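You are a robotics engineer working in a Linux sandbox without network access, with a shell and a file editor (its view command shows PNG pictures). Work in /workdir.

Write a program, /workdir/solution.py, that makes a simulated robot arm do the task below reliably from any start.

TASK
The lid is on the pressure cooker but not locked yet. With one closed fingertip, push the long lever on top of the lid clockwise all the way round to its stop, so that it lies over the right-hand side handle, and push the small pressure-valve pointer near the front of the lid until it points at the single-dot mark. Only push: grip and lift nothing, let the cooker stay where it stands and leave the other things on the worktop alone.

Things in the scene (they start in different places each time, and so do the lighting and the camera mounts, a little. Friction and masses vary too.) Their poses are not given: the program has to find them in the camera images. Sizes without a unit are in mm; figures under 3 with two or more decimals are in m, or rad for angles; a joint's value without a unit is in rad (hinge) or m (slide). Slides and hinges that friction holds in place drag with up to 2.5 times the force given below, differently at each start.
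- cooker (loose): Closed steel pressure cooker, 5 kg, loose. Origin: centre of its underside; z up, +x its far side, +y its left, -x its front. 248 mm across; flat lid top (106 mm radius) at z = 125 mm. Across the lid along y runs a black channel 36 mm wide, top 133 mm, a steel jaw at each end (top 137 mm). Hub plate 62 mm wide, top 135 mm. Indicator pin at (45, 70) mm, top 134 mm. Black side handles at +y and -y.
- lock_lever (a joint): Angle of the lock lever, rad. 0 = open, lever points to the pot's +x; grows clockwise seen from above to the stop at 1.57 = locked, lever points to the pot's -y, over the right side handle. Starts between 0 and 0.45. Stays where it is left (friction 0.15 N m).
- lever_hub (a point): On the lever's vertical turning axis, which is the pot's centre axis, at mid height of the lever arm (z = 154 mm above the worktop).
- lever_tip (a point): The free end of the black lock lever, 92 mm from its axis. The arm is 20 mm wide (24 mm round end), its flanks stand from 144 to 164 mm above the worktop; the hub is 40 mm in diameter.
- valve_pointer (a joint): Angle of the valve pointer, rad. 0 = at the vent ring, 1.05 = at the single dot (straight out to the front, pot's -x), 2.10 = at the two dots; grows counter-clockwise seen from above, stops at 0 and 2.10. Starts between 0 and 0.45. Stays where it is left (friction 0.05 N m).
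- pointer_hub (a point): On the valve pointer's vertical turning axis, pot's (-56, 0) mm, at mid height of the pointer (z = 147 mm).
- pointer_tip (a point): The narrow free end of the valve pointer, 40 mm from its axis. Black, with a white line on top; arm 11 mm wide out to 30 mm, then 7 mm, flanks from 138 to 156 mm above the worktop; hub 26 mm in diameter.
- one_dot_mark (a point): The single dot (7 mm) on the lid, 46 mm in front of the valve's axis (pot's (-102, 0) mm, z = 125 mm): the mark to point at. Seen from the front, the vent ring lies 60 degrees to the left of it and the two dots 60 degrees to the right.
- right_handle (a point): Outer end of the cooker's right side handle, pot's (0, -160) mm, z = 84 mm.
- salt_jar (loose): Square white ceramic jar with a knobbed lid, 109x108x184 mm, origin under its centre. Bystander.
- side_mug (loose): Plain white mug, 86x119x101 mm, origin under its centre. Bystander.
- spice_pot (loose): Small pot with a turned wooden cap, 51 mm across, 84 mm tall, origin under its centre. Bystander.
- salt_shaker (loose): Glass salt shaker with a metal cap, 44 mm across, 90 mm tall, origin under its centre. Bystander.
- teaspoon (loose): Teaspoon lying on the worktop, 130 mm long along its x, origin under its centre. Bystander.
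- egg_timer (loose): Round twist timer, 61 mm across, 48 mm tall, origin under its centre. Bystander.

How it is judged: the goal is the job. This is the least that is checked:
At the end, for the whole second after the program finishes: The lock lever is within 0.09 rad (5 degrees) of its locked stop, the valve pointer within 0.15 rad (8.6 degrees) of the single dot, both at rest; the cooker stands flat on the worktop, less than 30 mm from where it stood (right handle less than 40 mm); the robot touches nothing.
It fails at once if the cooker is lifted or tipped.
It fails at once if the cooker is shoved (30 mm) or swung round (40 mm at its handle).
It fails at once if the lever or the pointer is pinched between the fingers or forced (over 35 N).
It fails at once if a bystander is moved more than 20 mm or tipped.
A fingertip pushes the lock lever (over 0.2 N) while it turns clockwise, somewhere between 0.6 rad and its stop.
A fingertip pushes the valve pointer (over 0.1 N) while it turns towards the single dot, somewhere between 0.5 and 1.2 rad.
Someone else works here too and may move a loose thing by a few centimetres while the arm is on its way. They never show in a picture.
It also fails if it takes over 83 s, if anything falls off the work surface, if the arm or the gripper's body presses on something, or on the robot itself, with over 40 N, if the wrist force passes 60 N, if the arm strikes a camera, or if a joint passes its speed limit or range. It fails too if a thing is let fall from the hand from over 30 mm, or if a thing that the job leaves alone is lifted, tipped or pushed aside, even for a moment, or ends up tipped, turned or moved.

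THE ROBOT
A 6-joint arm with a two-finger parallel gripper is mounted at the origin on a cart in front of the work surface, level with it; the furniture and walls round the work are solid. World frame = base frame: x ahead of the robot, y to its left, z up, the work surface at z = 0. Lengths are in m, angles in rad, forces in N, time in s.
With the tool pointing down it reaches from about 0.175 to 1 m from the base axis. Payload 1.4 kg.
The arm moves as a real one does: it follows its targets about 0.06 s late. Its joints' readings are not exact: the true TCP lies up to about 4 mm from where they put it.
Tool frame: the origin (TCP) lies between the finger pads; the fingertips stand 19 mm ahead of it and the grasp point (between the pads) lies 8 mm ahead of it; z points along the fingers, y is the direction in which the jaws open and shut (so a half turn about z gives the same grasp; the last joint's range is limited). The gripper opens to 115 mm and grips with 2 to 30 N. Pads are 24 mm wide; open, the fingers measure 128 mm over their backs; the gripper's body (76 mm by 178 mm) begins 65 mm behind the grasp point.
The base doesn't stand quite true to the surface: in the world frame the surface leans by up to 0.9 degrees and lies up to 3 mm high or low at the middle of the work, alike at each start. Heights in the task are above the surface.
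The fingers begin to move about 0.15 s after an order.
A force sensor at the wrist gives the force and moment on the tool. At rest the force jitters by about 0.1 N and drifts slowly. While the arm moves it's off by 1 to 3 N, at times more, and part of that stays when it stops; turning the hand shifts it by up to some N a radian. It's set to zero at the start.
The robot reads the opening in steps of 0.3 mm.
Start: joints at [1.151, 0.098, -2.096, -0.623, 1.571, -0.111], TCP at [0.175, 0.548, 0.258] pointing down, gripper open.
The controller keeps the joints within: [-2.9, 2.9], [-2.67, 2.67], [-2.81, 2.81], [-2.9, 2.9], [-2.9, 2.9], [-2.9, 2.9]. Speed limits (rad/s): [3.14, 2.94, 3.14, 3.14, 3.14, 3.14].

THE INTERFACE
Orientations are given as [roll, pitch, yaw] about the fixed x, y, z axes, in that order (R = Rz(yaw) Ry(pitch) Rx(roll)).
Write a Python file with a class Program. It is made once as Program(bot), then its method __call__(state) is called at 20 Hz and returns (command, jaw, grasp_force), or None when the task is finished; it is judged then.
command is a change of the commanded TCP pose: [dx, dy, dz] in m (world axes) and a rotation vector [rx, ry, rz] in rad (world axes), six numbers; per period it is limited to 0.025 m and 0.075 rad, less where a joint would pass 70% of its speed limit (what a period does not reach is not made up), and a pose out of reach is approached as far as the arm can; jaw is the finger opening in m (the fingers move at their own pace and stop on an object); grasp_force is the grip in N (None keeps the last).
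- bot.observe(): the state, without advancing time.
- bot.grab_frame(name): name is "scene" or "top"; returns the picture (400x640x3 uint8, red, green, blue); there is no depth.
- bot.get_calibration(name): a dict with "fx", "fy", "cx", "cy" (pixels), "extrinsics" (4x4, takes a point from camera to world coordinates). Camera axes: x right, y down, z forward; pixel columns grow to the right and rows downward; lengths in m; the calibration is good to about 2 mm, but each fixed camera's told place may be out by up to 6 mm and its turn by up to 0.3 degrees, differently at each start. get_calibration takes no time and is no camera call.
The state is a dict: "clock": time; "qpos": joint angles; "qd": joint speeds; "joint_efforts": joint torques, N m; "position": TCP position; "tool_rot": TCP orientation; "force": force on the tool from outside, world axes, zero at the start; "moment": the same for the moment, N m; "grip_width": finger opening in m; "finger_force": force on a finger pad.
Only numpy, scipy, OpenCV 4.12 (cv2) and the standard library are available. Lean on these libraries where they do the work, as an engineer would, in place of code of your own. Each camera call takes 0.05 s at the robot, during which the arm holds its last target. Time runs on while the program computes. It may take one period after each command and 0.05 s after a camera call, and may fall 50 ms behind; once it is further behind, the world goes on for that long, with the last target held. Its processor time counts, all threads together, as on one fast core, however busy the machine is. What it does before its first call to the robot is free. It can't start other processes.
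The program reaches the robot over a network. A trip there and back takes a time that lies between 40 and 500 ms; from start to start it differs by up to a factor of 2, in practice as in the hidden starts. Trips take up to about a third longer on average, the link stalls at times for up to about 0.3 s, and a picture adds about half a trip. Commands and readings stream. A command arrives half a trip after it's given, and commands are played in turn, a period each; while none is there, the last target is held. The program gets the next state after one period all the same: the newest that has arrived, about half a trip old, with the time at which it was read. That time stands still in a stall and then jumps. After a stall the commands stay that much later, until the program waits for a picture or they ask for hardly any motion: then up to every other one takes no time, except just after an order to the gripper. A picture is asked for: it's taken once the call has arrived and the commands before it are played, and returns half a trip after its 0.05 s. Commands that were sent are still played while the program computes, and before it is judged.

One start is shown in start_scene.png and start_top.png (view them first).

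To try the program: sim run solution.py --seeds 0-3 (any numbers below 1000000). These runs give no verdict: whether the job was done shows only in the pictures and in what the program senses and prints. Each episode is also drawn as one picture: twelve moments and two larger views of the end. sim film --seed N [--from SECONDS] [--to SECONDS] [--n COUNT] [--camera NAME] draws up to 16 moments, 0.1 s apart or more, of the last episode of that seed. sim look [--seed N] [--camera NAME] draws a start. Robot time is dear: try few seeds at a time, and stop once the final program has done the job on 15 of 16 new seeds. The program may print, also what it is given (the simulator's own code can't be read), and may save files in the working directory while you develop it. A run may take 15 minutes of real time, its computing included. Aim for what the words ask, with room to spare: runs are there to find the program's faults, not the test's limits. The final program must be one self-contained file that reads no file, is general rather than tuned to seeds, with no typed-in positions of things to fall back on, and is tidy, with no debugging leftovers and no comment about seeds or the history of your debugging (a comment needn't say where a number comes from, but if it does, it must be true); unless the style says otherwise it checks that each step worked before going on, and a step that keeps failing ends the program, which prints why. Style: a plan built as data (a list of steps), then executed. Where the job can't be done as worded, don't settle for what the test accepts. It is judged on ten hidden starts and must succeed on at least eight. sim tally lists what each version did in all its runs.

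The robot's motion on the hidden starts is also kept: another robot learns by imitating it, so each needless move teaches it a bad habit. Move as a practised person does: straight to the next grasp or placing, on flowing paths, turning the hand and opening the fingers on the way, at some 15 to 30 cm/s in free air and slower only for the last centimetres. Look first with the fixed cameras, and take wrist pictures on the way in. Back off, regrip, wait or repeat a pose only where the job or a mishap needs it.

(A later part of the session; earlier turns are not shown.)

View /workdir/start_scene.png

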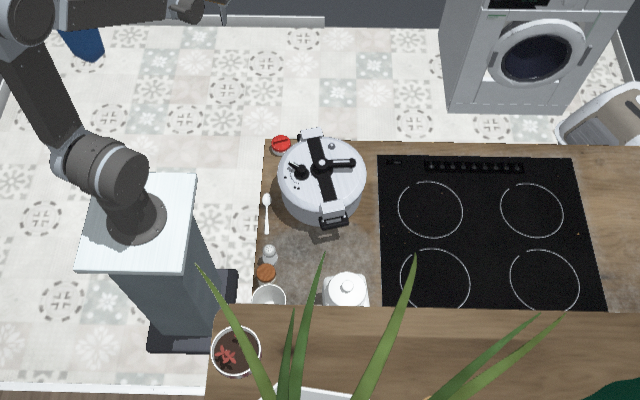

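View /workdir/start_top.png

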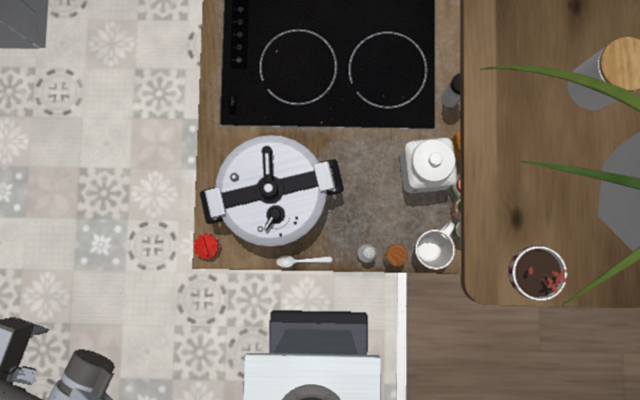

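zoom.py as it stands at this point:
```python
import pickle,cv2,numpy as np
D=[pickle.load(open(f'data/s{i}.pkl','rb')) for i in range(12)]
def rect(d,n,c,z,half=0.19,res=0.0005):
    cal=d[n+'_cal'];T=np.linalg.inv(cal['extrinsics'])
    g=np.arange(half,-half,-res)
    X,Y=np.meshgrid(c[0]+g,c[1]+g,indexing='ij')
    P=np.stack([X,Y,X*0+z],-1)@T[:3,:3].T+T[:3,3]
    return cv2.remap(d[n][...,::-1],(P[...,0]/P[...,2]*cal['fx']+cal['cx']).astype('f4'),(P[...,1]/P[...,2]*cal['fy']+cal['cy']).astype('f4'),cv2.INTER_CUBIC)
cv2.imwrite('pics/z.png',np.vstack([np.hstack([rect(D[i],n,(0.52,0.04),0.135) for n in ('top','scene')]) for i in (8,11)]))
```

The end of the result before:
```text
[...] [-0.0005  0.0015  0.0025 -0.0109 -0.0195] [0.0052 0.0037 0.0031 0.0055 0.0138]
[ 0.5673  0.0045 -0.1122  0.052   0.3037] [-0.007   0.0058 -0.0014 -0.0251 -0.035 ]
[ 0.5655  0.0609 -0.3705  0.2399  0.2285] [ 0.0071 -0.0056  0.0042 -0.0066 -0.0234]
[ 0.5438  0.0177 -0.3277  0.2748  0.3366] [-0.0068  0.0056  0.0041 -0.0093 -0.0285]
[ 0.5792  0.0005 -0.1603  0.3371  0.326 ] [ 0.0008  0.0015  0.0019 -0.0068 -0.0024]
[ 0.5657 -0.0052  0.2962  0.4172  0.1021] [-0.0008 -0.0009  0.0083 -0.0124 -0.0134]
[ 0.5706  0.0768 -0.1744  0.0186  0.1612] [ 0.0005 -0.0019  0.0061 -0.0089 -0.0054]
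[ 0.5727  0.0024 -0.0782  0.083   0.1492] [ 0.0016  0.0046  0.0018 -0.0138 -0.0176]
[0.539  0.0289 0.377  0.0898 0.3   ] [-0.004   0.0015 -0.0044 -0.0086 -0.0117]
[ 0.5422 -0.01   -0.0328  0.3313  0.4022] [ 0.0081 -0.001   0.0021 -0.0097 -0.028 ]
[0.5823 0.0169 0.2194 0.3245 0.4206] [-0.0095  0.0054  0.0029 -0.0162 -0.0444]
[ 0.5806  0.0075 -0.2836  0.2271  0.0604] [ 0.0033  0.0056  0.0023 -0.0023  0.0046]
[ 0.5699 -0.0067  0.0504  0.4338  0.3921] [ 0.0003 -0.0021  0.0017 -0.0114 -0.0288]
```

```bash
cd /workdir; cat > solution.py <<'E'
"""Lock a pressure cooker and set its valve by pushing with the closed fingertip.

The lid is found by fitting a drawing of it to the pictures of the fixed cameras. Each
knob is pushed round its axis with the back of one finger. Where the finger meets a knob
or the lever's stop corrects the error between the cameras and the arm.

A lid state is [x, y, yaw, lever angle, pointer angle]; a pose is the fingertip's
[x, y, z, yaw], with the tool pointing down. Units are m, rad, N and s unless noted.
"""
from collections import Counter, namedtuple

import cv2
import numpy as np
from scipy.interpolate import make_interp_spline, BSpline
from scipy.optimize import least_squares

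cv2.setNumThreads(1)

# ---------------------------------------------------------------------------- the task

Knob = namedtuple("Knob", [
    "name",
    "index",       # its place in a lid state
    "axis",        # in the pot's frame
    "zero",        # heading in the pot's frame at angle 0
    "sense",       # +1 if its angle grows counter-clockwise
    "travel",      # its largest angle
    "goal",
    "tolerance",   # how far from the goal it may be seen and count as done
    "radius",      # the finger touches it this far from the axis ...
    "half_width",  # ... and this far from its centre line
    "skew",        # turn of the finger that keeps the touch on the knob's free end
    "height",      # of the fingertip while it pushes
    "speed",       # of the push
])
LEVER = Knob("lock lever", 3, (0.0, 0.0), 0.0, -1, travel=1.57, goal=1.57, tolerance=0.05,
             radius=0.080, half_width=0.012, skew=0.0, height=0.149, speed=0.10)
POINTER = Knob("valve pointer", 4, (-0.056, 0.0), np.pi - 1.05, 1, travel=2.10, goal=1.05,
               tolerance=0.08, radius=0.040, half_width=0.0033, skew=0.33, height=0.142,
               speed=0.04)

# A step with `only_for` is left out when that knob is already at its goal.
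Step = namedtuple("Step", "name action args only_for", defaults=((), None))
PLAN = [
    Step("find the cooker", "survey"),
    Step("reach for the lever", "reach", (LEVER,), LEVER),
    Step("see where the cooker stands now", "glance", (), LEVER),
    Step("push the lever to its stop", "push", (LEVER,), LEVER),
    Step("reach for the pointer", "reach", (POINTER,), POINTER),
    Step("see the cooker and the lever", "glance", (LEVER,), POINTER),
    Step("check the lever", "check", (LEVER,)),
    Step("push the pointer to the dot", "push", (POINTER,), POINTER),
    Step("take the hand away", "withdraw"),
    Step("look at the result", "survey"),
    Step("check both knobs", "check", (LEVER, POINTER)),
]
MAX_FAILURES = 3           # of one step; after each failure the hand withdraws and starts over

# --------------------------------------------------------------------------- the robot

PERIOD = 0.05
TIP_AHEAD = 0.019          # fingertip ahead of the TCP
TIP_HALF_THICKNESS = 0.0065
SENSOR_TO_TIP = 0.175
GRIP_FORCE = 10.0

HOVER_HEIGHT = 0.185       # fingertip clear of everything on the lid
HOP_HEIGHT = 0.205
ASIDE = np.array([-0.09, 0.16, 0.22])   # from the pot's origin: the hand hides none of the lid

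FREE_SPEED = 0.28
TOUCH_SPEED = 0.04
CREEP_SPEED = 0.008
TURN_SPEED = 1.35
ACCELERATION = 0.6
SLOW_DOWN = 3.5            # speed per distance left near the end of a push, 1/s

SIGHT_ERROR = 0.0035       # standard deviations: cameras against the arm,
FEEL_ERROR = 0.001         # one touch,
DRIFT_ERROR = 0.001        # and the change in the arm's error from one knob to the next
RUN_UP = 0.006             # level travel in which a descent curves into the push
BACK_OFF = 0.010
MISS_DEPTH = 0.014         # a knob not felt this far past its place was missed
STOP_WINDOW = 0.007        # the stop is felt for slowly from this far before its place
STOP_OVERRUN = 0.010       # up to this far past it

TOUCH_FORCE = 0.3
STOP_FORCE = 1.5           # on top of the knob's drag
FORCE_LIMIT = 18.0


class StepFailed(Exception):
    """A step did not work; the message says why."""


# ---------------------------------------------------------------------------- geometry

def unit(angle):
    return np.array([np.cos(angle), np.sin(angle)])


def rotation(angle):
    return np.array([unit(angle), unit(angle + np.pi / 2)]).T


def knob_frame(lid, knob, angle):
    """World position of a knob's axis, and its heading when it stands at `angle`."""
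    return lid[:2] + rotation(lid[2]) @ knob.axis, lid[2] + knob.zero + knob.sense * angle


class Stroke:
    """The fingertip poses that turn a knob towards its goal."""

    def __init__(self, lid, offset, knob):
        self.lid, self.offset, self.knob = lid.copy(), offset.copy(), knob
        self.start = lid[knob.index]
        self.way = 1.0 if knob.goal > self.start else -1.0
        self.spin = self.way * knob.sense
        self.arm = knob.radius * np.cos(knob.skew)
        self.length = abs(knob.goal - self.start) * self.arm
        # Of the two equal turns of the hand, take the one that suits the last joint's range.
        middle = knob_frame(lid, knob, knob.travel / 2)[1]
        self.flip = np.pi * np.round((np.arctan2(lid[1], lid[0]) - middle) / np.pi)

    def at(self, depth):
        """Pose and push direction after pushing the knob by `depth` (negative: short of it)."""
        knob = self.knob
        axis, heading = knob_frame(self.lid, knob, self.start + self.way * depth / self.arm)
        face = heading + self.spin * knob.skew
        direction = unit(face + self.spin * np.pi / 2)
        tip = (axis + self.offset + knob.radius * unit(heading)
               - (knob.half_width + TIP_HALF_THICKNESS) * direction)
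        return np.r_[tip, knob.height, face + self.flip], direction

    def pose(self, depth, height=None):
        pose = self.at(depth)[0]
        return pose if height is None else np.r_[pose[:2], height, pose[3]]

    def past(self, depth, tip):
        """How far the point `tip` lies beyond the pose at `depth`, along the push."""
        pose, direction = self.at(depth)
        return direction @ (tip - pose[:2])


def trajectory(corners, end_speed=0.0):
    """One pose per period on a smooth path that starts at rest and rounds the corners."""
    degree = min(2, len(corners) - 1)
    knots = np.pad(np.linspace(0, 1, len(corners) - degree + 1), degree, "edge")
    path = BSpline(knots, np.array(corners), degree)(np.linspace(0, 1, 150))
    steps = np.diff(path, axis=0)
    lengths = np.linalg.norm(steps[:, :3], axis=1) + 1e-7
    along = np.r_[0, np.cumsum(lengths)]
    tangents = np.gradient(path, along, axis=0)
    curvature = np.linalg.norm(np.gradient(tangents[:, :3], along, axis=0), axis=1)
    limit = np.minimum(TURN_SPEED / (np.abs(tangents[:, 3]) + 1e-9),
                       np.sqrt(ACCELERATION / (curvature + 1e-9))).clip(max=FREE_SPEED)
    limit[[0, -1]] = 0.0, end_speed
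    speed = np.sqrt((limit ** 2 + 2 * ACCELERATION * np.abs(along - along[:, None])).min(axis=1))
    times = np.r_[0, np.cumsum(2 * lengths / (speed[:-1] + speed[1:]))]
    ticks = np.linspace(0, times[-1], int(np.ceil(times[-1] / PERIOD)) + 1)[1:]
    return make_interp_spline(times, path, k=1)(ticks)


# ------------------------------------------------------------------------------ vision

def disc(x, y, radius):
    return np.array([x, y]) + radius * unit(np.linspace(0, 2 * np.pi, 20, endpoint=False)).T


def box(x0, x1, y0, y1):
    return np.array([[x0, y0], [x1, y0], [x1, y1], [x0, y1]])


def prism(outline, bottom, top):
    """Corners in m of an upright prism given in mm."""
    return np.vstack([np.c_[outline, np.full(len(outline), z)] for z in (bottom, top)]) / 1000


# How the lid looks, in drawing order: (knob it turns with, convex solid, grey level).
BLACK, GREY, WHITE = 50, 110, 255
LID_DRAWING = [
    (None, prism(disc(-79, 39.8, 6.2), 125, 125), BLACK),        # vent ring
    (None, prism(disc(-79, 39.8, 3.3), 125, 125), WHITE),
    (None, prism(disc(-102, 0, 3.5), 125, 125), BLACK),          # single dot
    (None, prism(disc(-83.6, -37.2, 3.2), 125, 125), BLACK),     # two dots
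    (None, prism(disc(-74.4, -42.5, 3.2), 125, 125), BLACK),
    (None, prism(disc(45, 70, 9.5), 125, 128), GREY),            # indicator pin
    (None, prism(disc(45, 70, 4), 134, 134), WHITE),
    (None, prism(box(-17.5, 17.5, -105, 105), 125, 133), BLACK),  # channel
    (None, prism(box(-29, 29, 105, 137), 137, 137), WHITE),      # jaws
    (None, prism(box(-29, 29, -137, -105), 137, 137), WHITE),
    (None, prism(disc(0, 0, 30.5), 125, 135), BLACK),            # hub plate
    (None, prism(disc(-56, 0, 20), 125, 131), BLACK),            # valve base
    (POINTER, prism(disc(0, 0, 13), 134, 153), BLACK),
    (POINTER, prism(box(0, 30, -5.5, 5.5), 138, 152), BLACK),
    (POINTER, prism(box(30, 40, -3.5, 3.5), 138, 152), BLACK),
    (POINTER, prism(box(10.5, 37.5, -1.5, 1.5), 156, 156), WHITE),
    (LEVER, prism(disc(0, 0, 20), 135, 159), BLACK),
    (LEVER, prism(box(0, 80, -9.5, 9.5), 148, 160.5), BLACK),
    (LEVER, prism(disc(80, 0, 11.5), 148, 161), BLACK),
    (LEVER, prism(box(30, 74, -3.5, 3.5), 165, 165), WHITE),
    (LEVER, prism(disc(0, 0, 8.8), 165, 165), WHITE),
]
LID_HEIGHT = 0.128
LID_OUTLINE = prism(disc(0, 0, 108), 128, 128)
OVERSAMPLE = 4
FIT_STEPS = np.array([0.0007, 0.0007, 0.01, 0.012, 0.03])   # about a third of a pixel each
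MIN_MATCH = 0.4
TOP_WEIGHT = np.array([0.5, 0.55, 0.5, 0.8, 0.8])           # top camera against scene camera
MAX_DISAGREEMENT = np.array([0.03, 0.03, 0.06, 0.15, 0.25])


def edges(grey):
    """Local contrast of a picture, much the same in light and in shadow."""
    level = np.log(grey.astype(np.float32) + 25)
    detail = level - cv2.GaussianBlur(level, (0, 0), 2)
    return detail / np.sqrt(cv2.GaussianBlur(detail ** 2, (0, 0), 2) + 0.08 ** 2)


class View:
    """One picture, to which the drawing of the lid is fitted."""

    def __init__(self, picture, calibration):
        self.grey = cv2.cvtColor(picture, cv2.COLOR_RGB2GRAY)
        self.edges = edges(self.grey)
        extrinsics = np.asarray(calibration["extrinsics"])
        self.axes, self.origin = extrinsics[:3, :3], extrinsics[:3, 3]
        self.focal = np.array([calibration["fx"], calibration["fy"]])
        self.centre = np.array([calibration["cx"], calibration["cy"]])

    def project(self, points, position, heading):
        """Pixels of points given in a frame at `position`, turned by `heading`."""
        world = points.copy()
        world[:, :2] = position + points[:, :2] @ rotation(heading).T
        local = (world - self.origin) @ self.axes
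        return local[:, :2] / local[:, 2:] * self.focal + self.centre

    def on_lid_plane(self, pixel):
        ray = self.axes @ np.r_[(pixel - self.centre) / self.focal, 1]
        return (self.origin + ray * (LID_HEIGHT - self.origin[2]) / ray[2])[:2]

    def window(self, lid):
        """Top left pixel and mask of the part of the picture that shows the lid."""
        outline = np.int32(np.round(self.project(LID_OUTLINE, lid[:2], 0)))
        corner = outline.min(axis=0) - 4
        mask = np.zeros((outline.max(axis=0) + 5 - corner)[::-1], np.uint8)
        return corner, cv2.fillConvexPoly(mask, cv2.convexHull(outline - corner), 1)

    def draw(self, lid, corner, shape):
        frames = {knob: knob_frame(lid, knob, lid[knob.index]) for knob in (LEVER, POINTER)}
        frames[None] = lid[:2], lid[2]
        canvas = np.full(np.multiply(shape, OVERSAMPLE), WHITE, np.uint8)
        for knob, solid, grey in LID_DRAWING:
            pixels = (self.project(solid, *frames[knob]) - corner + 0.5) * OVERSAMPLE - 0.5
            cv2.fillConvexPoly(canvas, cv2.convexHull(np.int32(pixels * 16)), grey, shift=4)
        small = cv2.resize(canvas, shape[::-1], interpolation=cv2.INTER_AREA)
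        return cv2.GaussianBlur(small, (0, 0), 0.57)

    def search(self, guess, turns):
        """Rough lid state: the best match anywhere in the picture, over turns of `guess`."""
        coarse = edges(cv2.pyrDown(self.grey))
        corner, mask = self.window(guess)
        matches = []
        for turn in turns:
            lid = guess + [0, 0, turn, 0, 0]
            template = edges(cv2.pyrDown(self.draw(lid, corner, mask.shape))) * mask[::2, ::2]
            _, score, _, place = cv2.minMaxLoc(cv2.matchTemplate(coarse, template, cv2.TM_CCORR))
            matches.append((score, place, lid))
        _, place, lid = max(matches, key=lambda match: match[0])
        centre = self.project(np.array([[0, 0, LID_HEIGHT]]), lid[:2], 0)[0]
        return np.r_[self.on_lid_plane(centre + 2 * np.array(place) - corner), lid[2:]]

    def fit(self, lid, knobs):
        """Refine the pot's pose and read the angles of `knobs`; the others stay as given."""
        corner, mask = self.window(lid)
        rows, columns = np.nonzero(mask)
        seen = self.edges[(rows + corner[1]).clip(0, self.grey.shape[0] - 1),
                          (columns + corner[0]).clip(0, self.grey.shape[1] - 1)]

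        def expected(state):
            return edges(self.draw(state, corner, mask.shape))[rows, columns]

        def refine(state, free):
            basis = np.diag(FIT_STEPS)[free]

            def slopes(x):
                at = state + x @ basis
                return np.array([expected(at + d) - expected(at - d) for d in basis]).T / 2

            result = least_squares(lambda x: expected(state + x @ basis) - seen,
                                   np.zeros(len(free)), slopes, loss="soft_l1", f_scale=0.5,
                                   ftol=1e-3, max_nfev=12)
            return state + result.x @ basis

        lid = refine(lid, [0, 1, 2])
        for knob in knobs:
            angles = np.arange(0, knob.travel + 0.03, 0.0035 / knob.radius)
            trials = np.tile(lid, (len(angles), 1))
            trials[:, knob.index] = angles
            lid = min(trials, key=lambda trial: np.abs(expected(trial) - seen).sum())
        if knobs:
            lid = refine(lid, [0, 1, 2] + [knob.index for knob in knobs])
        match = np.corrcoef(expected(lid), seen)[0, 1]
        if not match > MIN_MATCH:
            raise StepFailed(f"the lid is not recognised (match {match:.2f})")
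        return lid


# ------------------------------------------------------------------------- the program

class Program:
    """Runs PLAN. Actions that move the arm are generators of one pose per period."""

    def __init__(self, bot):
        self.bot = bot
        self.state = bot.observe()
        self.pose = np.r_[self.state["position"] - np.array([0, 0, TIP_AHEAD]),
                          self.state["tool_rot"][2]]
        self.lid = None
        self.scene_bias = np.zeros(5)    # scene camera alone against both cameras
        self.offset = np.zeros(2)        # where the arm feels things against where they are seen
        self.offset_covariance = SIGHT_ERROR ** 2 * np.eye(2)
        self.last_push = np.zeros(2)     # direction in which the finger last pushed
        self.poses = self.execute()

    def __call__(self, state):
        self.state = state
        pose = next(self.poses, None)
        if pose is None:
            return None
        change, self.pose = pose - self.pose, pose
        return np.r_[change[:3], 0, 0, change[3]], 0.0, GRIP_FORCE

    def execute(self):
        failures = Counter()
        while True:
            try:
                for step in PLAN:
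                    if step.only_for is None or not self.at_goal(step.only_for):
                        yield from getattr(self, step.action)(*step.args) or ()
            except StepFailed as reason:
                failures[step.name] += 1
                print(f"Could not {step.name}: {reason}.")
                if self.lid is not None:
                    yield from self.withdraw()
                if failures[step.name] == MAX_FAILURES:
                    print(f"Giving up: '{step.name}' failed {MAX_FAILURES} times.")
                    return
            else:
                print(f"Done: lever at {self.lid[LEVER.index]:.3f} rad, "
                      f"pointer at {self.lid[POINTER.index]:.3f} rad.")
                return

    # Looking

    def view(self, camera):
        return View(self.bot.grab_frame(camera), self.bot.get_calibration(camera))

    def survey(self):
        """Measure the whole lid state with both cameras."""
        top, scene = self.view("top"), self.view("scene")
        if self.lid is None:
            guess = np.r_[top.on_lid_plane(top.centre), 0, 0.2, 0.2]
            guess = top.search(guess, np.arange(-np.pi, np.pi, 0.1))
        else:
            guess = top.search(self.lid, np.linspace(-0.5, 0.5, 11))
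        from_top = top.fit(guess, (LEVER, POINTER))
        from_scene = scene.fit(scene.search(from_top, [0]), (LEVER, POINTER))
        if np.any(np.abs(from_top - from_scene) > MAX_DISAGREEMENT):
            raise StepFailed("the two cameras disagree about the lid")
        self.scene_bias = TOP_WEIGHT * (from_scene - from_top)
        self.lid = from_scene - self.scene_bias

    def glance(self, *knobs):
        """Update the pot's pose and `knobs` from the scene camera, which sees under the hand."""
        scene = self.view("scene")
        guess = scene.search(self.lid + self.scene_bias, np.linspace(-0.4, 0.4, 9))
        self.lid = scene.fit(guess, knobs) - self.scene_bias

    def at_goal(self, knob):
        return abs(self.lid[knob.index] - knob.goal) < knob.tolerance

    def check(self, *knobs):
        for knob in knobs:
            if not self.at_goal(knob):
                raise StepFailed(f"the {knob.name} stands at {self.lid[knob.index]:.2f} rad, "
                                 f"not {knob.goal:.2f}")

    # Feeling

    def tip(self):
        return np.asarray(self.state["position"][:2])

    def resistance(self, direction):
        """Force against the fingertip; the wrist's moment gives it more steadily than its force."""
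        mx, my, _ = self.state["moment"]
        return direction @ [my, -mx] / SENSOR_TO_TIP

    def guard(self):
        force = np.linalg.norm(self.state["force"])
        if force > FORCE_LIMIT:
            raise StepFailed(f"the hand is blocked ({force:.0f} N)")

    def note_touch(self, stroke, depth, before):
        """Kalman update of the offset: since the tip was at `before`, it met what lies at `depth`."""
        direction = stroke.at(depth)[1]
        surprise = (stroke.past(depth, (before + self.tip()) / 2)
                    - direction @ (self.offset - stroke.offset))
        noise = FEEL_ERROR ** 2 + np.sum((self.tip() - before) ** 2) / 12
        spread = self.offset_covariance @ direction
        gain = spread / (direction @ spread + noise)
        self.offset = self.offset + gain * surprise
        self.offset_covariance = self.offset_covariance - np.outer(gain, spread)

    # Moving

    def clearance(self):
        """Gap to leave beside a knob when coming down, for the error that is still unknown."""
        return RUN_UP + 0.003 + 2.5 * np.sqrt(np.linalg.eigvalsh(self.offset_covariance).max())

    def travel(self, goal):
        """Go to a pose above the lid; from down beside a knob, ease off it and rise first."""
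        corners = [self.pose]
        if self.pose[2] < HOVER_HEIGHT - 0.001:
            eased = self.pose - np.r_[BACK_OFF * self.last_push, 0, 0]
            corners += [eased, np.r_[eased[:2], HOP_HEIGHT, eased[3]]]
        if not np.allclose(self.pose, goal, atol=0.005):
            yield from trajectory(corners + [goal])

    def reach(self, knob):
        stroke = Stroke(self.lid, self.offset, knob)
        yield from self.travel(stroke.pose(-self.clearance(), HOVER_HEIGHT))

    def withdraw(self):
        yield from self.travel(np.r_[ASIDE + np.r_[self.lid[:2], 0], self.pose[3]])

    def push(self, knob):
        """Come down beside the knob and carry it round to its goal in one movement."""
        if self.state["grip_width"] > 0.003:
            raise StepFailed("the fingers are not closed")
        stroke = Stroke(self.lid, self.offset, knob)
        gap = self.clearance()
        self.last_push = np.zeros(2)
        for pose in trajectory([self.pose, stroke.pose(-gap, HOVER_HEIGHT), stroke.pose(-gap),
                                stroke.pose(RUN_UP - gap)], TOUCH_SPEED):
            self.guard()
            yield pose
        yield from self.sweep(stroke, RUN_UP - gap)
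        self.lid[knob.index] = knob.goal    # until the next look says otherwise
        self.offset_covariance = self.offset_covariance + DRIFT_ERROR ** 2 * np.eye(2)

    def sweep(self, stroke, depth):
        """Follow the stroke from `depth` until the knob is at its goal or felt to stop there."""
        knob = stroke.knob
        has_stop = knob.goal == knob.travel
        window, overrun = (STOP_WINDOW, STOP_OVERRUN) if has_stop else (0.0, 0.0)
        final_direction = stroke.at(stroke.length)[1]
        speed, touched, drag, before = TOUCH_SPEED, False, [], self.tip()
        while True:
            self.guard()
            if touched:
                drag.append(self.resistance(final_direction))
                near = stroke.past(stroke.length, self.tip()) > -MISS_DEPTH
                if has_stop and near and drag[-1] > np.percentile(drag[-20:], 75) + STOP_FORCE:
                    self.note_touch(stroke, stroke.length, before)
                    return
            elif self.state["finger_force"] > TOUCH_FORCE:
                touched = True
                self.note_touch(stroke, 0.0, before)
            elif stroke.past(0.0, self.tip()) > MISS_DEPTH:
                raise StepFailed(f"the finger did not meet the {knob.name}")
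            before = self.tip()

            left = stroke.length + final_direction @ (self.offset - stroke.offset) - depth
            if left + overrun < 1e-6:
                return
            speed = min(speed + ACCELERATION * PERIOD, knob.speed if touched else TOUCH_SPEED,
                        max(SLOW_DOWN * (left - window), CREEP_SPEED))
            depth += min(speed * PERIOD, left + overrun)
            pose, self.last_push = stroke.at(depth)
            yield pose
E
cat > wrap.py <<'E'

import pickle, zlib, time
np.set_printoptions(precision=4,suppress=True,linewidth=170)
_P=Program
class Program(_P):
    def __init__(s,bot):
        s.log=[];s.pics=[];s.lids=[];super().__init__(bot)
    def view(s,c):
        im,cal=s.bot.grab_frame(c),s.bot.get_calibration(c);s.pics.append((c,im,cal,s.state['clock']));return View(im,cal)
    def survey(s):
        super().survey();s.lids.append(s.lid.copy());print('survey',round(s.state['clock'],2),s.lid,'sc-top',s.scene_bias/TOP_WEIGHT)
    def glance(s,*k):
        o=s.lid.copy();super().glance(*k);s.lids.append(s.lid.copy());print('glance',round(s.state['clock'],2),'d',s.lid-o)
    def note_touch(s,st,d,b):
        m=st.past(d,(b+s.tip())/2);super().note_touch(st,d,b);print('touch',st.knob.name,round(s.state['clock'],2),'%.1f'%(m*1000),s.offset*1000)
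    def __call__(s,st):
        r=super().__call__(st);s.log.append((s.pose.copy(),st,s.last_push.copy()))
        if r is None:
            k=zlib.crc32(s.pics[0][1].tobytes());pickle.dump((s.log,s.pics,s.lids),open(f'runs/{k}.pkl','wb'));print('file',k,'moved',s.lids[-1][:3]-s.lids[min(1,len(s.lids)-1)][:3])
        return r
E
mkdir -p runs
cat > tv.py <<'E'
import solution as S,pickle,numpy as np,time
from solution import *
np.set_printoptions(precision=4,suppress=True,linewidth=170)
oc=np.corrcoef
def cc(a,b):
    r=oc(a,b);print('%.2f'%r[0,1],end=' ');return r
np.corrcoef=cc
class B:
    def observe(s): return dict(position=np.array([.175,.548,.258]),tool_rot=[0,0,1.26])
    def grab_frame(s,n): return s.d[n]
    def get_calibration(s,n): return s.d[n+'_cal']
for i in range(11,-1,-1):
    b=B();b.d=pickle.load(open(f'data/s{i}.pkl','rb'));p=Program(b);t=time.time();p.survey();print(i,p.lid,p.scene_bias/TOP_WEIGHT,round(time.time()-t,2))
print('flight',len(list(p.reach(LEVER)))*.05)
pics={r['tag']:r for r in pickle.load(open('data/run0.pkl','rb'))[1]}
l0=p.lid.copy()
for tag,k in(('hover',()),('hover2',(LEVER,)),('end',(LEVER,POINTER))):
  for d in (0,1):
    p.lid=l0+d*np.array([.03,-.03,.23,0,0]);
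    if k:p.lid[3]=1.57
    b.d=pics[tag];t=time.time();p.glance(*k);print(tag,p.lid,round(time.time()-t,2))
E
OMP_NUM_THREADS=1 python3 tv.py
```

```text
0.84 0.84 11 [ 0.57   -0.0075  0.052   0.4332  0.3895] [ 0.0003 -0.0019  0.0028 -0.0078 -0.0324] 0.26
0.91 0.89 10 [ 0.5822  0.01   -0.2825  0.2259  0.0625] [ 0.0033  0.0055  0.0018 -0.0056  0.0036] 0.25
0.87 0.87 9 [0.5776 0.0194 0.2207 0.3202 0.4081] [-0.0094  0.0055  0.0028 -0.0161 -0.0606] 0.26
0.90 0.87 8 [ 0.5463 -0.0105 -0.0317  0.3303  0.3998] [ 0.0081 -0.0011  0.0014 -0.015  -0.0301] 0.26
0.87 0.85 7 [0.537  0.0296 0.3752 0.0895 0.2903] [-0.004   0.0017 -0.0057 -0.0075  0.0006] 0.26
0.92 0.90 6 [ 0.5735  0.0045 -0.0772  0.0816  0.1473] [ 0.0016  0.0045  0.0018 -0.0158 -0.0226] 0.29
0.86 0.85 5 [ 0.5708  0.076  -0.1716  0.0159  0.1604] [ 0.0006 -0.0017  0.0066 -0.0049  0.0033] 0.27
0.89 0.88 4 [ 0.5653 -0.0056  0.3009  0.4182  0.1043] [-0.0008 -0.0011  0.0081 -0.0173 -0.0176] 0.28
0.85 0.80 3 [ 0.5797  0.0012 -0.1594  0.3342  0.328 ] [ 0.0009  0.0015  0.0017 -0.0094 -0.0024] 0.25
0.86 0.69 2 [ 0.5404  0.0202 -0.3253  0.2734  0.3399] [-0.0067  0.0056  0.0047 -0.0105 -0.0244] 0.26
0.91 0.88 1 [ 0.5691  0.0583 -0.3683  0.2377  0.2293] [ 0.0072 -0.0056  0.0041 -0.0086 -0.0289] 0.26
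0.87 0.85 0 [ 0.5638  0.007  -0.1129  0.0467  0.2959] [-0.007   0.0058 -0.0011 -0.0255 -0.0349] 0.27
flight 3.0
0.74 hover [ 0.5638  0.007  -0.1129  0.0467  0.2959] 0.02
0.73 hover [ 0.5638  0.0072 -0.1125  0.0467  0.2959] 0.03
0.67 hover2 [ 0.5633  0.0076 -0.1181  1.5985  0.2959] 0.07
0.67 hover2 [ 0.5632  0.0075 -0.12    1.5953  0.2959] 0.09
0.73 end [ 0.5631  0.0075 -0.1204  1.5954  0.9903] 0.08
0.73 end [ 0.5632  0.0075 -0.12    1.5953  0.99  ] 0.1
```

```bash
cd /workdir; python3 - <<'E'
s=open('solution.py').read()
s=s.replace("""        self.scene_bias = TOP_WEIGHT * (from_scene - from_top)
        self.lid = from_scene - self.scene_bias
""","""        self.lid = TOP_WEIGHT * from_top + (1 - TOP_WEIGHT) * from_scene
        self.scene_bias[:3] = (from_scene - self.lid)[:3]
""").replace("# scene camera alone against both cameras","# pot's pose by the scene camera alone against both")
open('solution.py','w').write(s)
s=open('wrap.py').read()
s=s.replace("    def survey(s):\n","    def survey(s):\n        FITS.clear()\n").replace("s.scene_bias/TOP_WEIGHT","FITS[1]-FITS[0]").replace("_P=Program","""FITS=[];_fit=View.fit
def _f(*a):
    FITS.append(_fit(*a));return FITS[-1]
View.fit=_f
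_P=Program""")
open('wrap.py','w').write(s)
E
cat solution.py wrap.py > dev.py; sim run dev.py --seeds 0-3
```

```text
seed 0: ran (14.58 s, 0.58 s of it while the program computed)
  peaks (forces smoothed over 0.04 s; joint_speed as a share of its limit): {'wrist_N': 8.38, 'joint_speed': 0.36}
  printed:
    survey 0.0 [ 0.5638  0.007  -0.1129  0.0467  0.2959] sc-top [-0.007   0.0058 -0.0011 -0.0255 -0.0349]
    glance 3.73 d [0.0002 0.0005 0.0023 0.     0.    ]
    touch lock lever 5.01 0.7 [-0.0957 -0.6036]
    touch lock lever 7.62 -1.6 [ 1.3951 -0.8337]
    glance 9.02 d [-0.0005 -0.     -0.007   0.0075  0.    ]
    touch valve pointer 10.32 1.4 [ 0.997  -1.5592]
    survey 12.53 [ 0.5633  0.0074 -0.1192  1.5752  1.0357] sc-top [-0.0068  0.0061  0.0005  0.0011 -0.0714]
    Done: lever at 1.575 rad, pointer at 1.036 rad.
    file 3565489904 moved [-0.0006 -0.0001 -0.0086]
seed 1: ran (15.17 s, 0.68 s of it while the program computed)
  peaks (forces smoothed over 0.04 s; joint_speed as a share of its limit): {'wrist_N': 10.45, 'joint_speed': 0.37}
  printed:
    survey 0.0 [ 0.5691  0.0583 -0.3683  0.2377  0.2293] sc-top [ 0.0072 -0.0056  0.0041 -0.0086 -0.0289]
    glance 3.84 d [-0.      0.0002  0.0028  0.      0.    ]
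    touch lock lever 5.38 0.7 [-0.3767 -0.5469]
    touch lock lever 7.76 -3.0 [ 2.0696 -2.162 ]
    glance 9.14 d [-0.0009  0.0001 -0.0158  0.005   0.    ]
    touch valve pointer 10.65 -0.0 [ 2.0699 -2.1617]
    survey 12.79 [ 0.5681  0.0586 -0.3805  1.5749  1.0174] sc-top [ 0.0074 -0.0054  0.0046  0.0002  0.0408]
    Done: lever at 1.575 rad, pointer at 1.017 rad.
    file 248434518 moved [-0.0009  0.     -0.015 ]
seed 2: ran (19.9 s, 1.08 s of it while the program computed)
  peaks (forces smoothed over 0.04 s; joint_speed as a share of its limit): {'wrist_N': 10.68, 'joint_speed': 0.36}
  printed:
    survey 0.0 [ 0.5404  0.0202 -0.3253  0.2734  0.3399] sc-top [-0.0067  0.0056  0.0047 -0.0105 -0.0244]
    glance 3.69 d [0.     0.0002 0.0025 0.     0.    ]
    touch lock lever 5.0 0.7 [-0.3576 -0.5271]
    touch lock lever 7.54 -0.6 [ 0.2906 -0.9342]
    glance 8.94 d [-0.0006 -0.0001 -0.0133  0.0048  0.    ]
    touch valve pointer 10.33 0.9 [-0.0023 -1.4242]
    survey 12.39 [ 0.5399  0.0202 -0.3357  1.574   0.9546] sc-top [-0.0067  0.0055  0.0031 -0.0063 -0.0289]
    Could not check both knobs: the valve pointer stands at 0.95 rad, not 1.05.
    survey 12.39 [ 0.5399  0.0202 -0.3356  1.5775  0.9468] sc-top [-0.0067  0.0058  0.0028 -0.0081 -0.0143]
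    glance 14.72 d [ 0.      0.0002 -0.0002 -0.0073  0.    ]
    touch valve pointer 16.31 1.5 [ 0.1683 -2.4675]
    survey 17.71 [ 0.5399  0.0201 -0.3356  1.5748  1.0092] sc-top [-0.0067  0.0055  0.0036 -0.0053 -0.0558]
    Done: lever at 1.575 rad, pointer at 1.009 rad.
    file 1219979391 moved [-0.0006 -0.0002 -0.0128]
seed 3: ran (15.17 s, 0.65 s of it while the program computed)
  peaks (forces smoothed over 0.04 s; joint_speed as a share of its limit): {'wrist_N': 9.85, 'joint_speed': 0.36}
  printed:
    survey 0.0 [ 0.5797  0.0012 -0.1594  0.3342  0.328 ] sc-top [ 0.0009  0.0015  0.0017 -0.0094 -0.0024]
    glance 3.83 d [-0.     -0.      0.0024  0.      0.    ]
    touch lock lever 5.05 -6.4 [2.7149 5.0749]
    touch lock lever 8.06 0.3 [0.8163 6.0022]
    glance 9.51 d [-0.0008  0.0001 -0.0157  0.005   0.    ]
    touch valve pointer 10.92 1.2 [0.5369 5.3041]
    survey 12.99 [ 0.5787  0.0011 -0.1716  1.5793  1.0284] sc-top [ 0.0009  0.0014  0.0027  0.0022 -0.0059]
    Done: lever at 1.579 rad, pointer at 1.028 rad.
    file 4190978652 moved [-0.0009 -0.0001 -0.0145]
seed 0 drawn, picture: /workdir/pics/film_17_0.png
seed 1 drawn, picture: /workdir/pics/film_17_1.png
seed 2 drawn, picture: /workdir/pics/film_17_2.png
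seed 3 drawn, picture: /workdir/pics/film_17_3.png
4 run
```

```bash
cd /workdir; cat > an.py <<'E'
import pickle,sys,numpy as np
np.set_printoptions(precision=1,suppress=True,linewidth=170)
log,pics,lids=pickle.load(open(f'runs/{sys.argv[1]}.pkl','rb'))
for a,b in zip(sys.argv[2::2],sys.argv[3::2]):
  for q,st,n in log:
    if float(a)<st['clock']<float(b):
        mx,my,_=st['moment']
        print('%.2f'%st['clock'],q[:3]*1000,'%.2f'%q[3],(st['position']-[0,0,.019])*1000,'%.2f'%st['tool_rot'][2],st['force'],'res %.1f ff %.1f'%(n@[my,-mx]/.175,st['finger_force']))
  print()
E
python3 an.py 1219979391 7.0 8.1 10.1 11.8; python3 an.py 4190978652 7.8 8.6 10.7 12.3
cat > endv.py <<'E'
import pickle,sys,numpy as np,cv2
from solution import *
rows=[]
for k in sys.argv[1:]:
    log,pics,lids=pickle.load(open(f'runs/{k}.pkl','rb'));l=lids[-1];col=[]
    for c,im,cal,t in pics[-2:]:
        v=View(im,cal);g=np.linspace(.14,-.14,300);X,Y=np.meshgrid(g,g,indexing='ij')
        uv=v.project(np.c_[X.ravel(),Y.ravel(),X.ravel()*0+.15],l[:2],l[2]).reshape(300,300,2).astype('f4')
        col.append(cv2.remap(im[...,::-1],uv,None,cv2.INTER_CUBIC))
    rows.append(np.vstack(col))
while len(rows)%4: rows.append(rows[0]*0)
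n=4 if len(rows)<=8 else len(rows)//2
cv2.imwrite('pics/e.png',np.vstack([np.hstack(rows[i:i+n]) for i in range(0,len(rows),n)]))
E
python3 endv.py 3565489904 248434518 1219979391 4190978652
```

View /workdir/pics/e.png

```text
7.05 [535.1 -61.6 149. ] -1.86 [537.1 -61.5 149.1] -1.84 [ 1.6  0.5 -1.7] res 1.9 ff 0.9
7.09 [534.6 -61.5 149. ] -1.87 [536.8 -61.5 149.1] -1.84 [ 1.6  0.3 -1.7] res 1.9 ff 0.9
7.14 [534.2 -61.5 149. ] -1.87 [536.4 -61.5 149.1] -1.85 [ 2.   0.3 -1.4] res 2.0 ff 0.9
7.20 [533.8 -61.5 149. ] -1.88 [535.9 -61.5 149.1] -1.85 [ 1.6  0.3 -1.6] res 1.9 ff 0.9
7.24 [533.4 -61.4 149. ] -1.88 [535.6 -61.5 149.1] -1.86 [ 1.6  0.2 -1.5] res 1.9 ff 0.9
7.28 [533.  -61.4 149. ] -1.89 [535.2 -61.4 149.1] -1.86 [ 1.5  0.2 -1.4] res 2.0 ff 0.9
7.34 [532.6 -61.4 149. ] -1.89 [534.7 -61.4 149.1] -1.87 [ 1.3  0.4 -1.7] res 1.9 ff 0.9
7.40 [532.2 -61.3 149. ] -1.90 [534.2 -61.4 149.1] -1.87 [ 1.6  0.4 -1.6] res 1.9 ff 0.9
7.45 [531.8 -61.3 149. ] -1.90 [533.8 -61.3 149.1] -1.88 [ 1.7  0.3 -1.6] res 1.9 ff 0.9
7.50 [531.4 -61.2 149. ] -1.91 [533.4 -61.3 149.1] -1.88 [ 2.2  0.3 -2. ] res 2.5 ff 1.2
7.54 [532.1 -61.5 149. ] -1.91 [533.3 -61.3 149.2] -1.89 [ 6.1  0.1 -5.2] res 6.5 ff 3.0
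7.60 [534.1 -62.2 149.7] -1.91 [533.  -61.3 149.3] -1.89 [ 8.1 -0.4 -7.5] res 8.5 ff 3.9
7.65 [536.4 -63.  151.9] -1.91 [532.7 -61.3 149.3] -1.90 [ 8.  -0.7 -6.8] res 8.5 ff 3.9
7.69 [538.4 -63.7 156. ] -1.91 [532.4 -61.3 149.3] -1.90 [ 7.7 -0.6 -6.9] res 8.3 ff 3.8
7.73 [539.8 -64.2 161.9] -1.91 [532.1 -61.3 149.3] -1.91 [ 7.4 -0.6 -6.8] res 8.0 ff 3.7
7.80 [540.6 -64.5 168.8] -1.91 [532.1 -61.4 149.3] -1.91 [ 2.1  0.1 -2.5] res 2.8 ff 1.3
7.85 [540.8 -64.6 174.6] -1.91 [532.9 -61.9 149.8] -1.91 [-1.1 -0.  -0.5] res -0.2 ff 0.0
7.90 [540.7 -64.4 178.8] -1.91 [534.6 -62.6 151.2] -1.91 [-1.2 -0.2 -0.5] res -0.0 ff 0.0
7.94 [540.3 -63.1 182.2] -1.90 [536.5 -63.3 153.6] -1.91 [-0.7  0.  -0.8] res 0.1 ff 0.0
7.99 [539.2 -60.1 185.3] -1.88 [538.7 -64.  158.6] -1.91 [-0.6  0.4 -0.5] res 0.2 ff 0.0
8.05 [537.5 -55.4 188. ] -1.85 [540.5 -64.6 166.7] -1.91 [-0.2  0.4  0.2] res 0.2 ff 0.0
8.09 [535.2 -48.9 190.2] -1.82 [541.4 -64.9 173.1] -1.91 [-0.4  0.3  1.2] res 0.1 ff 0.0

10.14 [466.3  76.7 142. ] -0.54 [479.   81.3 138.7] -0.87 [-0.4 -0.1 -0.6] res -0.1 ff 0.0
10.19 [464.3  75.5 142. ] -0.48 [476.9  81.2 139.2] -0.81 [-0.7 -0.5 -0.2] res -0.0 ff 0.0
10.24 [462.3  74.3 142. ] -0.43 [475.   80.8 140. ] -0.76 [-0.6 -0.7  0.2] res 0.0 ff 0.0
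10.29 [460.4  72.9 142. ] -0.38 [473.   80.3 140.7] -0.71 [ 0.  -0.6 -0.1] res -0.0 ff 0.0
10.33 [458.6  71.4 142. ] -0.32 [471.3  79.7 141. ] -0.66 [ 0.8 -0.2 -0.7] res 0.5 ff 0.4
10.38 [456.9  69.9 142. ] -0.27 [469.4  79.  141.3] -0.61 [ 1.9  1.4 -1.8] res 2.0 ff 1.2
10.44 [455.3  68.4 142. ] -0.22 [466.9  78.  141.3] -0.55 [ 1.9  1.6 -1.9] res 2.2 ff 1.3
10.49 [454.1  67.1 142. ] -0.18 [464.8  76.9 141.2] -0.49 [ 1.5  2.  -1.5] res 2.4 ff 1.4
10.53 [453.2  66.  142. ] -0.15 [463.2  76.  141.2] -0.45 [ 1.6  2.6 -1.7] res 2.6 ff 1.4
10.59 [452.4  65.  142. ] -0.12 [460.8  74.5 141.1] -0.39 [ 1.1  2.7 -1.1] res 2.9 ff 1.5
10.63 [451.8  64.2 142. ] -0.10 [459.3  73.4 141.1] -0.34 [ 0.9  3.  -1.6] res 3.2 ff 1.6
10.69 [451.4  63.6 142. ] -0.08 [457.1  71.7 141.1] -0.28 [ 0.9  4.  -0.6] res 3.4 ff 1.7
10.74 [451.  63. 142.] -0.07 [455.4  70.3 141. ] -0.23 [ 0.2  3.5 -0.4] res 3.6 ff 1.8
10.79 [450.6  62.5 142. ] -0.05 [453.9  68.9 141. ] -0.19 [-0.5  3.3 -0.2] res 3.6 ff 1.8
10.84 [450.4  62.2 142. ] -0.04 [452.8  67.7 141. ] -0.16 [-0.9  3.2 -0.2] res 3.8 ff 1.8
10.88 [450.1  61.8 142. ] -0.03 [452.   66.9 140.9] -0.13 [-1.4  3.5  0.3] res 3.9 ff 1.9
10.93 [449.9  61.4 142. ] -0.02 [451.4  66.1 140.9] -0.11 [-1.6  3.9  0.6] res 4.1 ff 2.0
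10.99 [449.6  61.  142. ] -0.01 [450.7  65.3 140.9] -0.09 [-1.9  4.2  1. ] res 4.4 ff 2.2
11.04 [449.4  60.6 142. ] 0.00 [450.3  64.8 140.9] -0.07 [-2.4  4.5  1.4] res 4.5 ff 2.2
11.09 [449.2  60.3 142. ] 0.01 [450.   64.3 140.8] -0.05 [-2.9  4.7  1.7] res 4.7 ff 2.3
11.13 [449.2  61.  142. ] 0.01 [449.7  64.  140.8] -0.05 [-3.   4.8  1.7] res 4.7 ff 2.4
11.19 [449.2  63.  142.7] 0.01 [449.4  63.6 140.8] -0.03 [-3.3  4.8  2.2] res 4.9 ff 2.4
11.22 [449.2  65.4 144.8] 0.01 [449.3  63.4 140.8] -0.03 [-3.3  4.7  2.3] res 4.9 ff 2.5
11.28 [449.2  67.4 148.7] 0.01 [449.   63.  140.8] -0.01 [-3.9  5.2  2.6] res 5.0 ff 2.6
11.34 [449.2  68.9 154.3] 0.01 [448.7  62.5 140.7] -0.00 [-3.9  4.9  2.3] res 5.0 ff 2.6
11.38 [449.2  69.9 161.5] 0.01 [448.5  62.3 140.7] 0.00 [-3.7  4.4  2.3] res 4.8 ff 2.5
11.44 [449.2  70.3 168.6] 0.01 [448.4  62.3 140.8] 0.01 [-2.7  3.1  1.4] res 3.4 ff 1.8
11.49 [449.2  70.3 174.5] 0.01 [448.3  62.7 141. ] 0.01 [-0.4 -0.5 -0.6] res -0.0 ff 0.1
11.54 [449.2  71.3 179.3] 0.01 [447.9  64.4 141.8] 0.01 [-0.1 -0.6 -0.5] res -0.1 ff 0.0
11.59 [449.2  73.7 184.1] 0.01 [447.4  66.5 144.2] 0.01 [ 0.  -0.  -1.1] res -0.0 ff 0.0
11.64 [449.2  77.9 188.9] 0.01 [447.4  68.3 149. ] 0.01 [-0.4 -0.  -1. ] res 0.1 ff 0.0
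11.68 [449.2  83.9 193.6] 0.01 [447.6  69.4 154.6] 0.01 [-0.6 -0.1 -0.8] res 0.0 ff 0.0
11.74 [449.3  91.8 198.1] 0.01 [448.2  70.3 164.2] 0.01 [-0.2  0.4  0.3] res -0.1 ff 0.0
11.78 [449.4 101.4 202.3] 0.01 [449.   70.5 171.3] 0.01 [-0.3 -0.4  0.8] res -0.1 ff 0.0

7.81 [584.1 -80.8 149. ] -1.74 [586.8 -80.6 149.1] -1.71 [ 1.5 -0.4 -1.8] res 1.9 ff 0.9
7.84 [583.7 -80.9 149. ] -1.75 [586.5 -80.7 149.2] -1.71 [ 1.6 -0.3 -1.8] res 1.9 ff 0.9
7.92 [583.3 -80.9 149. ] -1.75 [585.9 -80.7 149.1] -1.72 [ 1.6 -0.1 -1.8] res 1.9 ff 0.9
7.97 [582.9 -80.9 149. ] -1.76 [585.5 -80.7 149.2] -1.73 [ 1.7 -0.  -1.8] res 1.9 ff 0.9
8.00 [582.5 -80.9 149. ] -1.76 [585.2 -80.7 149.1] -1.73 [ 3.   0.  -2.6] res 3.3 ff 1.6
8.06 [583.2 -81.  149. ] -1.76 [585.  -80.7 149.3] -1.74 [ 7.4 -0.2 -6.2] res 7.6 ff 3.5
8.12 [585.2 -81.4 149.6] -1.76 [584.7 -80.8 149.3] -1.74 [ 7.1 -0.7 -6.1] res 7.5 ff 3.5
8.17 [587.6 -81.9 151.7] -1.76 [584.4 -80.8 149.3] -1.75 [ 7.4 -0.4 -6.3] res 7.8 ff 3.7
8.22 [589.7 -82.3 155.5] -1.76 [584.  -80.8 149.3] -1.75 [ 7.4 -0.5 -6.5] res 7.9 ff 3.7
8.24 [591.2 -82.6 161.1] -1.76 [583.8 -80.8 149.3] -1.75 [ 7.4 -0.5 -6.3] res 7.8 ff 3.7
8.31 [592.  -82.8 167.9] -1.76 [583.3 -80.9 149.3] -1.76 [ 7.2 -0.6 -6.1] res 7.7 ff 3.6
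8.35 [592.3 -82.8 173.7] -1.76 [583.1 -80.9 149.2] -1.76 [ 6.3 -0.4 -5.8] res 6.7 ff 3.1
8.39 [592.3 -82.8 178. ] -1.76 [583.3 -81.  149.3] -1.76 [ 1.1 -0.4 -1.9] res 1.7 ff 0.8
8.45 [591.8 -81.8 181.4] -1.76 [584.5 -81.4 150. ] -1.76 [-0.7 -0.3 -0.7] res -0.1 ff 0.0
8.51 [590.6 -79.5 184.5] -1.74 [587.1 -82.  152.6] -1.76 [ 0.  -0.4 -0.6] res 0.1 ff 0.0
8.56 [588.6 -75.5 187.2] -1.72 [589.5 -82.6 156.5] -1.76 [ 0.4 -0.5 -1.1] res 0.1 ff 0.0

10.78 [497.8  52.1 142. ] -0.38 [506.6  58.4 138.3] -0.64 [-0.3 -0.1 -1. ] res -0.1 ff 0.0
10.80 [496.   50.6 142. ] -0.33 [505.7  58.  138.7] -0.61 [-0.4 -0.1 -0.2] res -0.1 ff 0.0
10.86 [494.2  49.  142. ] -0.28 [503.5  56.8 139.5] -0.55 [ 0.3  0.1 -0.2] res -0.0 ff 0.0
10.92 [492.6  47.4 142. ] -0.22 [501.3  55.7 139.9] -0.49 [ 1.7  0.7 -1.9] res 1.7 ff 1.0
10.97 [491.   45.7 142. ] -0.17 [499.4  54.5 139.9] -0.44 [ 1.8  1.2 -1.8] res 1.7 ff 1.0
11.02 [489.5  43.9 142. ] -0.12 [497.4  53.3 139.9] -0.39 [ 1.7  1.2 -1.4] res 1.7 ff 1.0
11.07 [488.2  42.1 142. ] -0.07 [495.6  51.9 139.8] -0.33 [ 1.6  1.8 -1.6] res 1.8 ff 1.1
11.08 [487.2  40.5 142. ] -0.02 [495.   51.4 139.8] -0.31 [ 1.4  2.  -1.9] res 1.8 ff 1.1
11.17 [486.4  39.2 142. ] 0.01 [492.1  48.8 139.8] -0.23 [ 0.9  2.  -1.6] res 2.1 ff 1.1
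11.22 [485.7  38.1 142. ] 0.04 [490.4  47.1 139.7] -0.17 [ 0.7  2.  -0.5] res 2.1 ff 1.2
11.27 [485.2  37.2 142. ] 0.06 [489.   45.5 139.7] -0.13 [ 0.7  1.5 -1.5] res 1.7 ff 1.0
11.32 [484.9  36.4 142. ] 0.08 [488.   44.2 139.8] -0.09 [ 0.2  2.1 -1.5] res 2.1 ff 1.1
11.38 [484.5  35.8 142. ] 0.10 [486.8  42.5 139.7] -0.04 [ 0.3  2.7 -0.5] res 2.5 ff 1.3
11.42 [484.3  35.2 142. ] 0.11 [486.   41.3 139.7] -0.01 [ 0.   2.3 -0.4] res 2.5 ff 1.3
11.47 [484.1  34.8 142. ] 0.12 [485.1  40.  139.6] 0.02 [-0.6  2.3 -0.6] res 2.4 ff 1.3
11.52 [483.9  34.4 142. ] 0.13 [484.5  39.  139.6] 0.05 [-0.4  2.4 -0.4] res 2.5 ff 1.3
11.57 [483.7  33.9 142. ] 0.14 [484.   38.1 139.6] 0.07 [-1.   2.6 -0.1] res 2.5 ff 1.3
11.61 [483.5  33.5 142. ] 0.15 [483.7  37.5 139.6] 0.09 [-0.8  2.5 -0.2] res 2.6 ff 1.4
11.68 [483.4  33.1 142. ] 0.17 [483.3  36.7 139.5] 0.11 [-1.3  2.3  0.2] res 2.7 ff 1.4
11.72 [483.2  32.7 142. ] 0.17 [483.2  36.3 139.6] 0.12 [-1.6  2.8 -0. ] res 2.9 ff 1.5
11.77 [483.1  33.4 142. ] 0.17 [483.   35.8 139.7] 0.13 [-1.9  2.5 -1. ] res 3.1 ff 1.5
11.82 [482.7  35.5 142.7] 0.17 [482.7  35.3 139.8] 0.14 [-2.1  2.6 -2.7] res 3.1 ff 1.5
11.87 [482.3  37.8 145. ] 0.17 [482.5  34.7 140.1] 0.15 [-1.4  2.7 -3.2] res 3.1 ff 1.4
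11.93 [482.   39.9 149.2] 0.17 [482.4  34.  140.4] 0.16 [-1.6  2.8 -2.6] res 3.1 ff 1.5
11.97 [481.7  41.3 155.2] 0.17 [482.4  33.5 140.7] 0.17 [-2.1  2.7 -3. ] res 3.1 ff 1.5
12.02 [481.6  42.2 162.7] 0.17 [482.5  33.3 141. ] 0.17 [-1.6  2.4 -2.9] res 2.8 ff 1.3
12.06 [481.5  42.5 169.7] 0.17 [482.6  33.5 141.6] 0.17 [-0.6  0.4 -1.4] res 0.8 ff 0.5
12.12 [481.5  42.6 175.3] 0.17 [482.6  35.1 142.9] 0.17 [ 0.2 -0.3 -0.2] res -0.2 ff 0.0
12.18 [481.6  43.9 180.1] 0.17 [481.5  37.8 145.4] 0.17 [ 0.  -0.3 -0.6] res -0.0 ff 0.0
12.22 [481.8  46.8 184.8] 0.17 [480.8  39.5 149. ] 0.17 [-0.5 -0.3 -0.7] res 0.1 ff 0.0
12.27 [482.   51.6 189.6] 0.17 [480.4  41.1 155.5] 0.17 [-0.3  0.1 -0.6] res -0.0 ff 0.0
```

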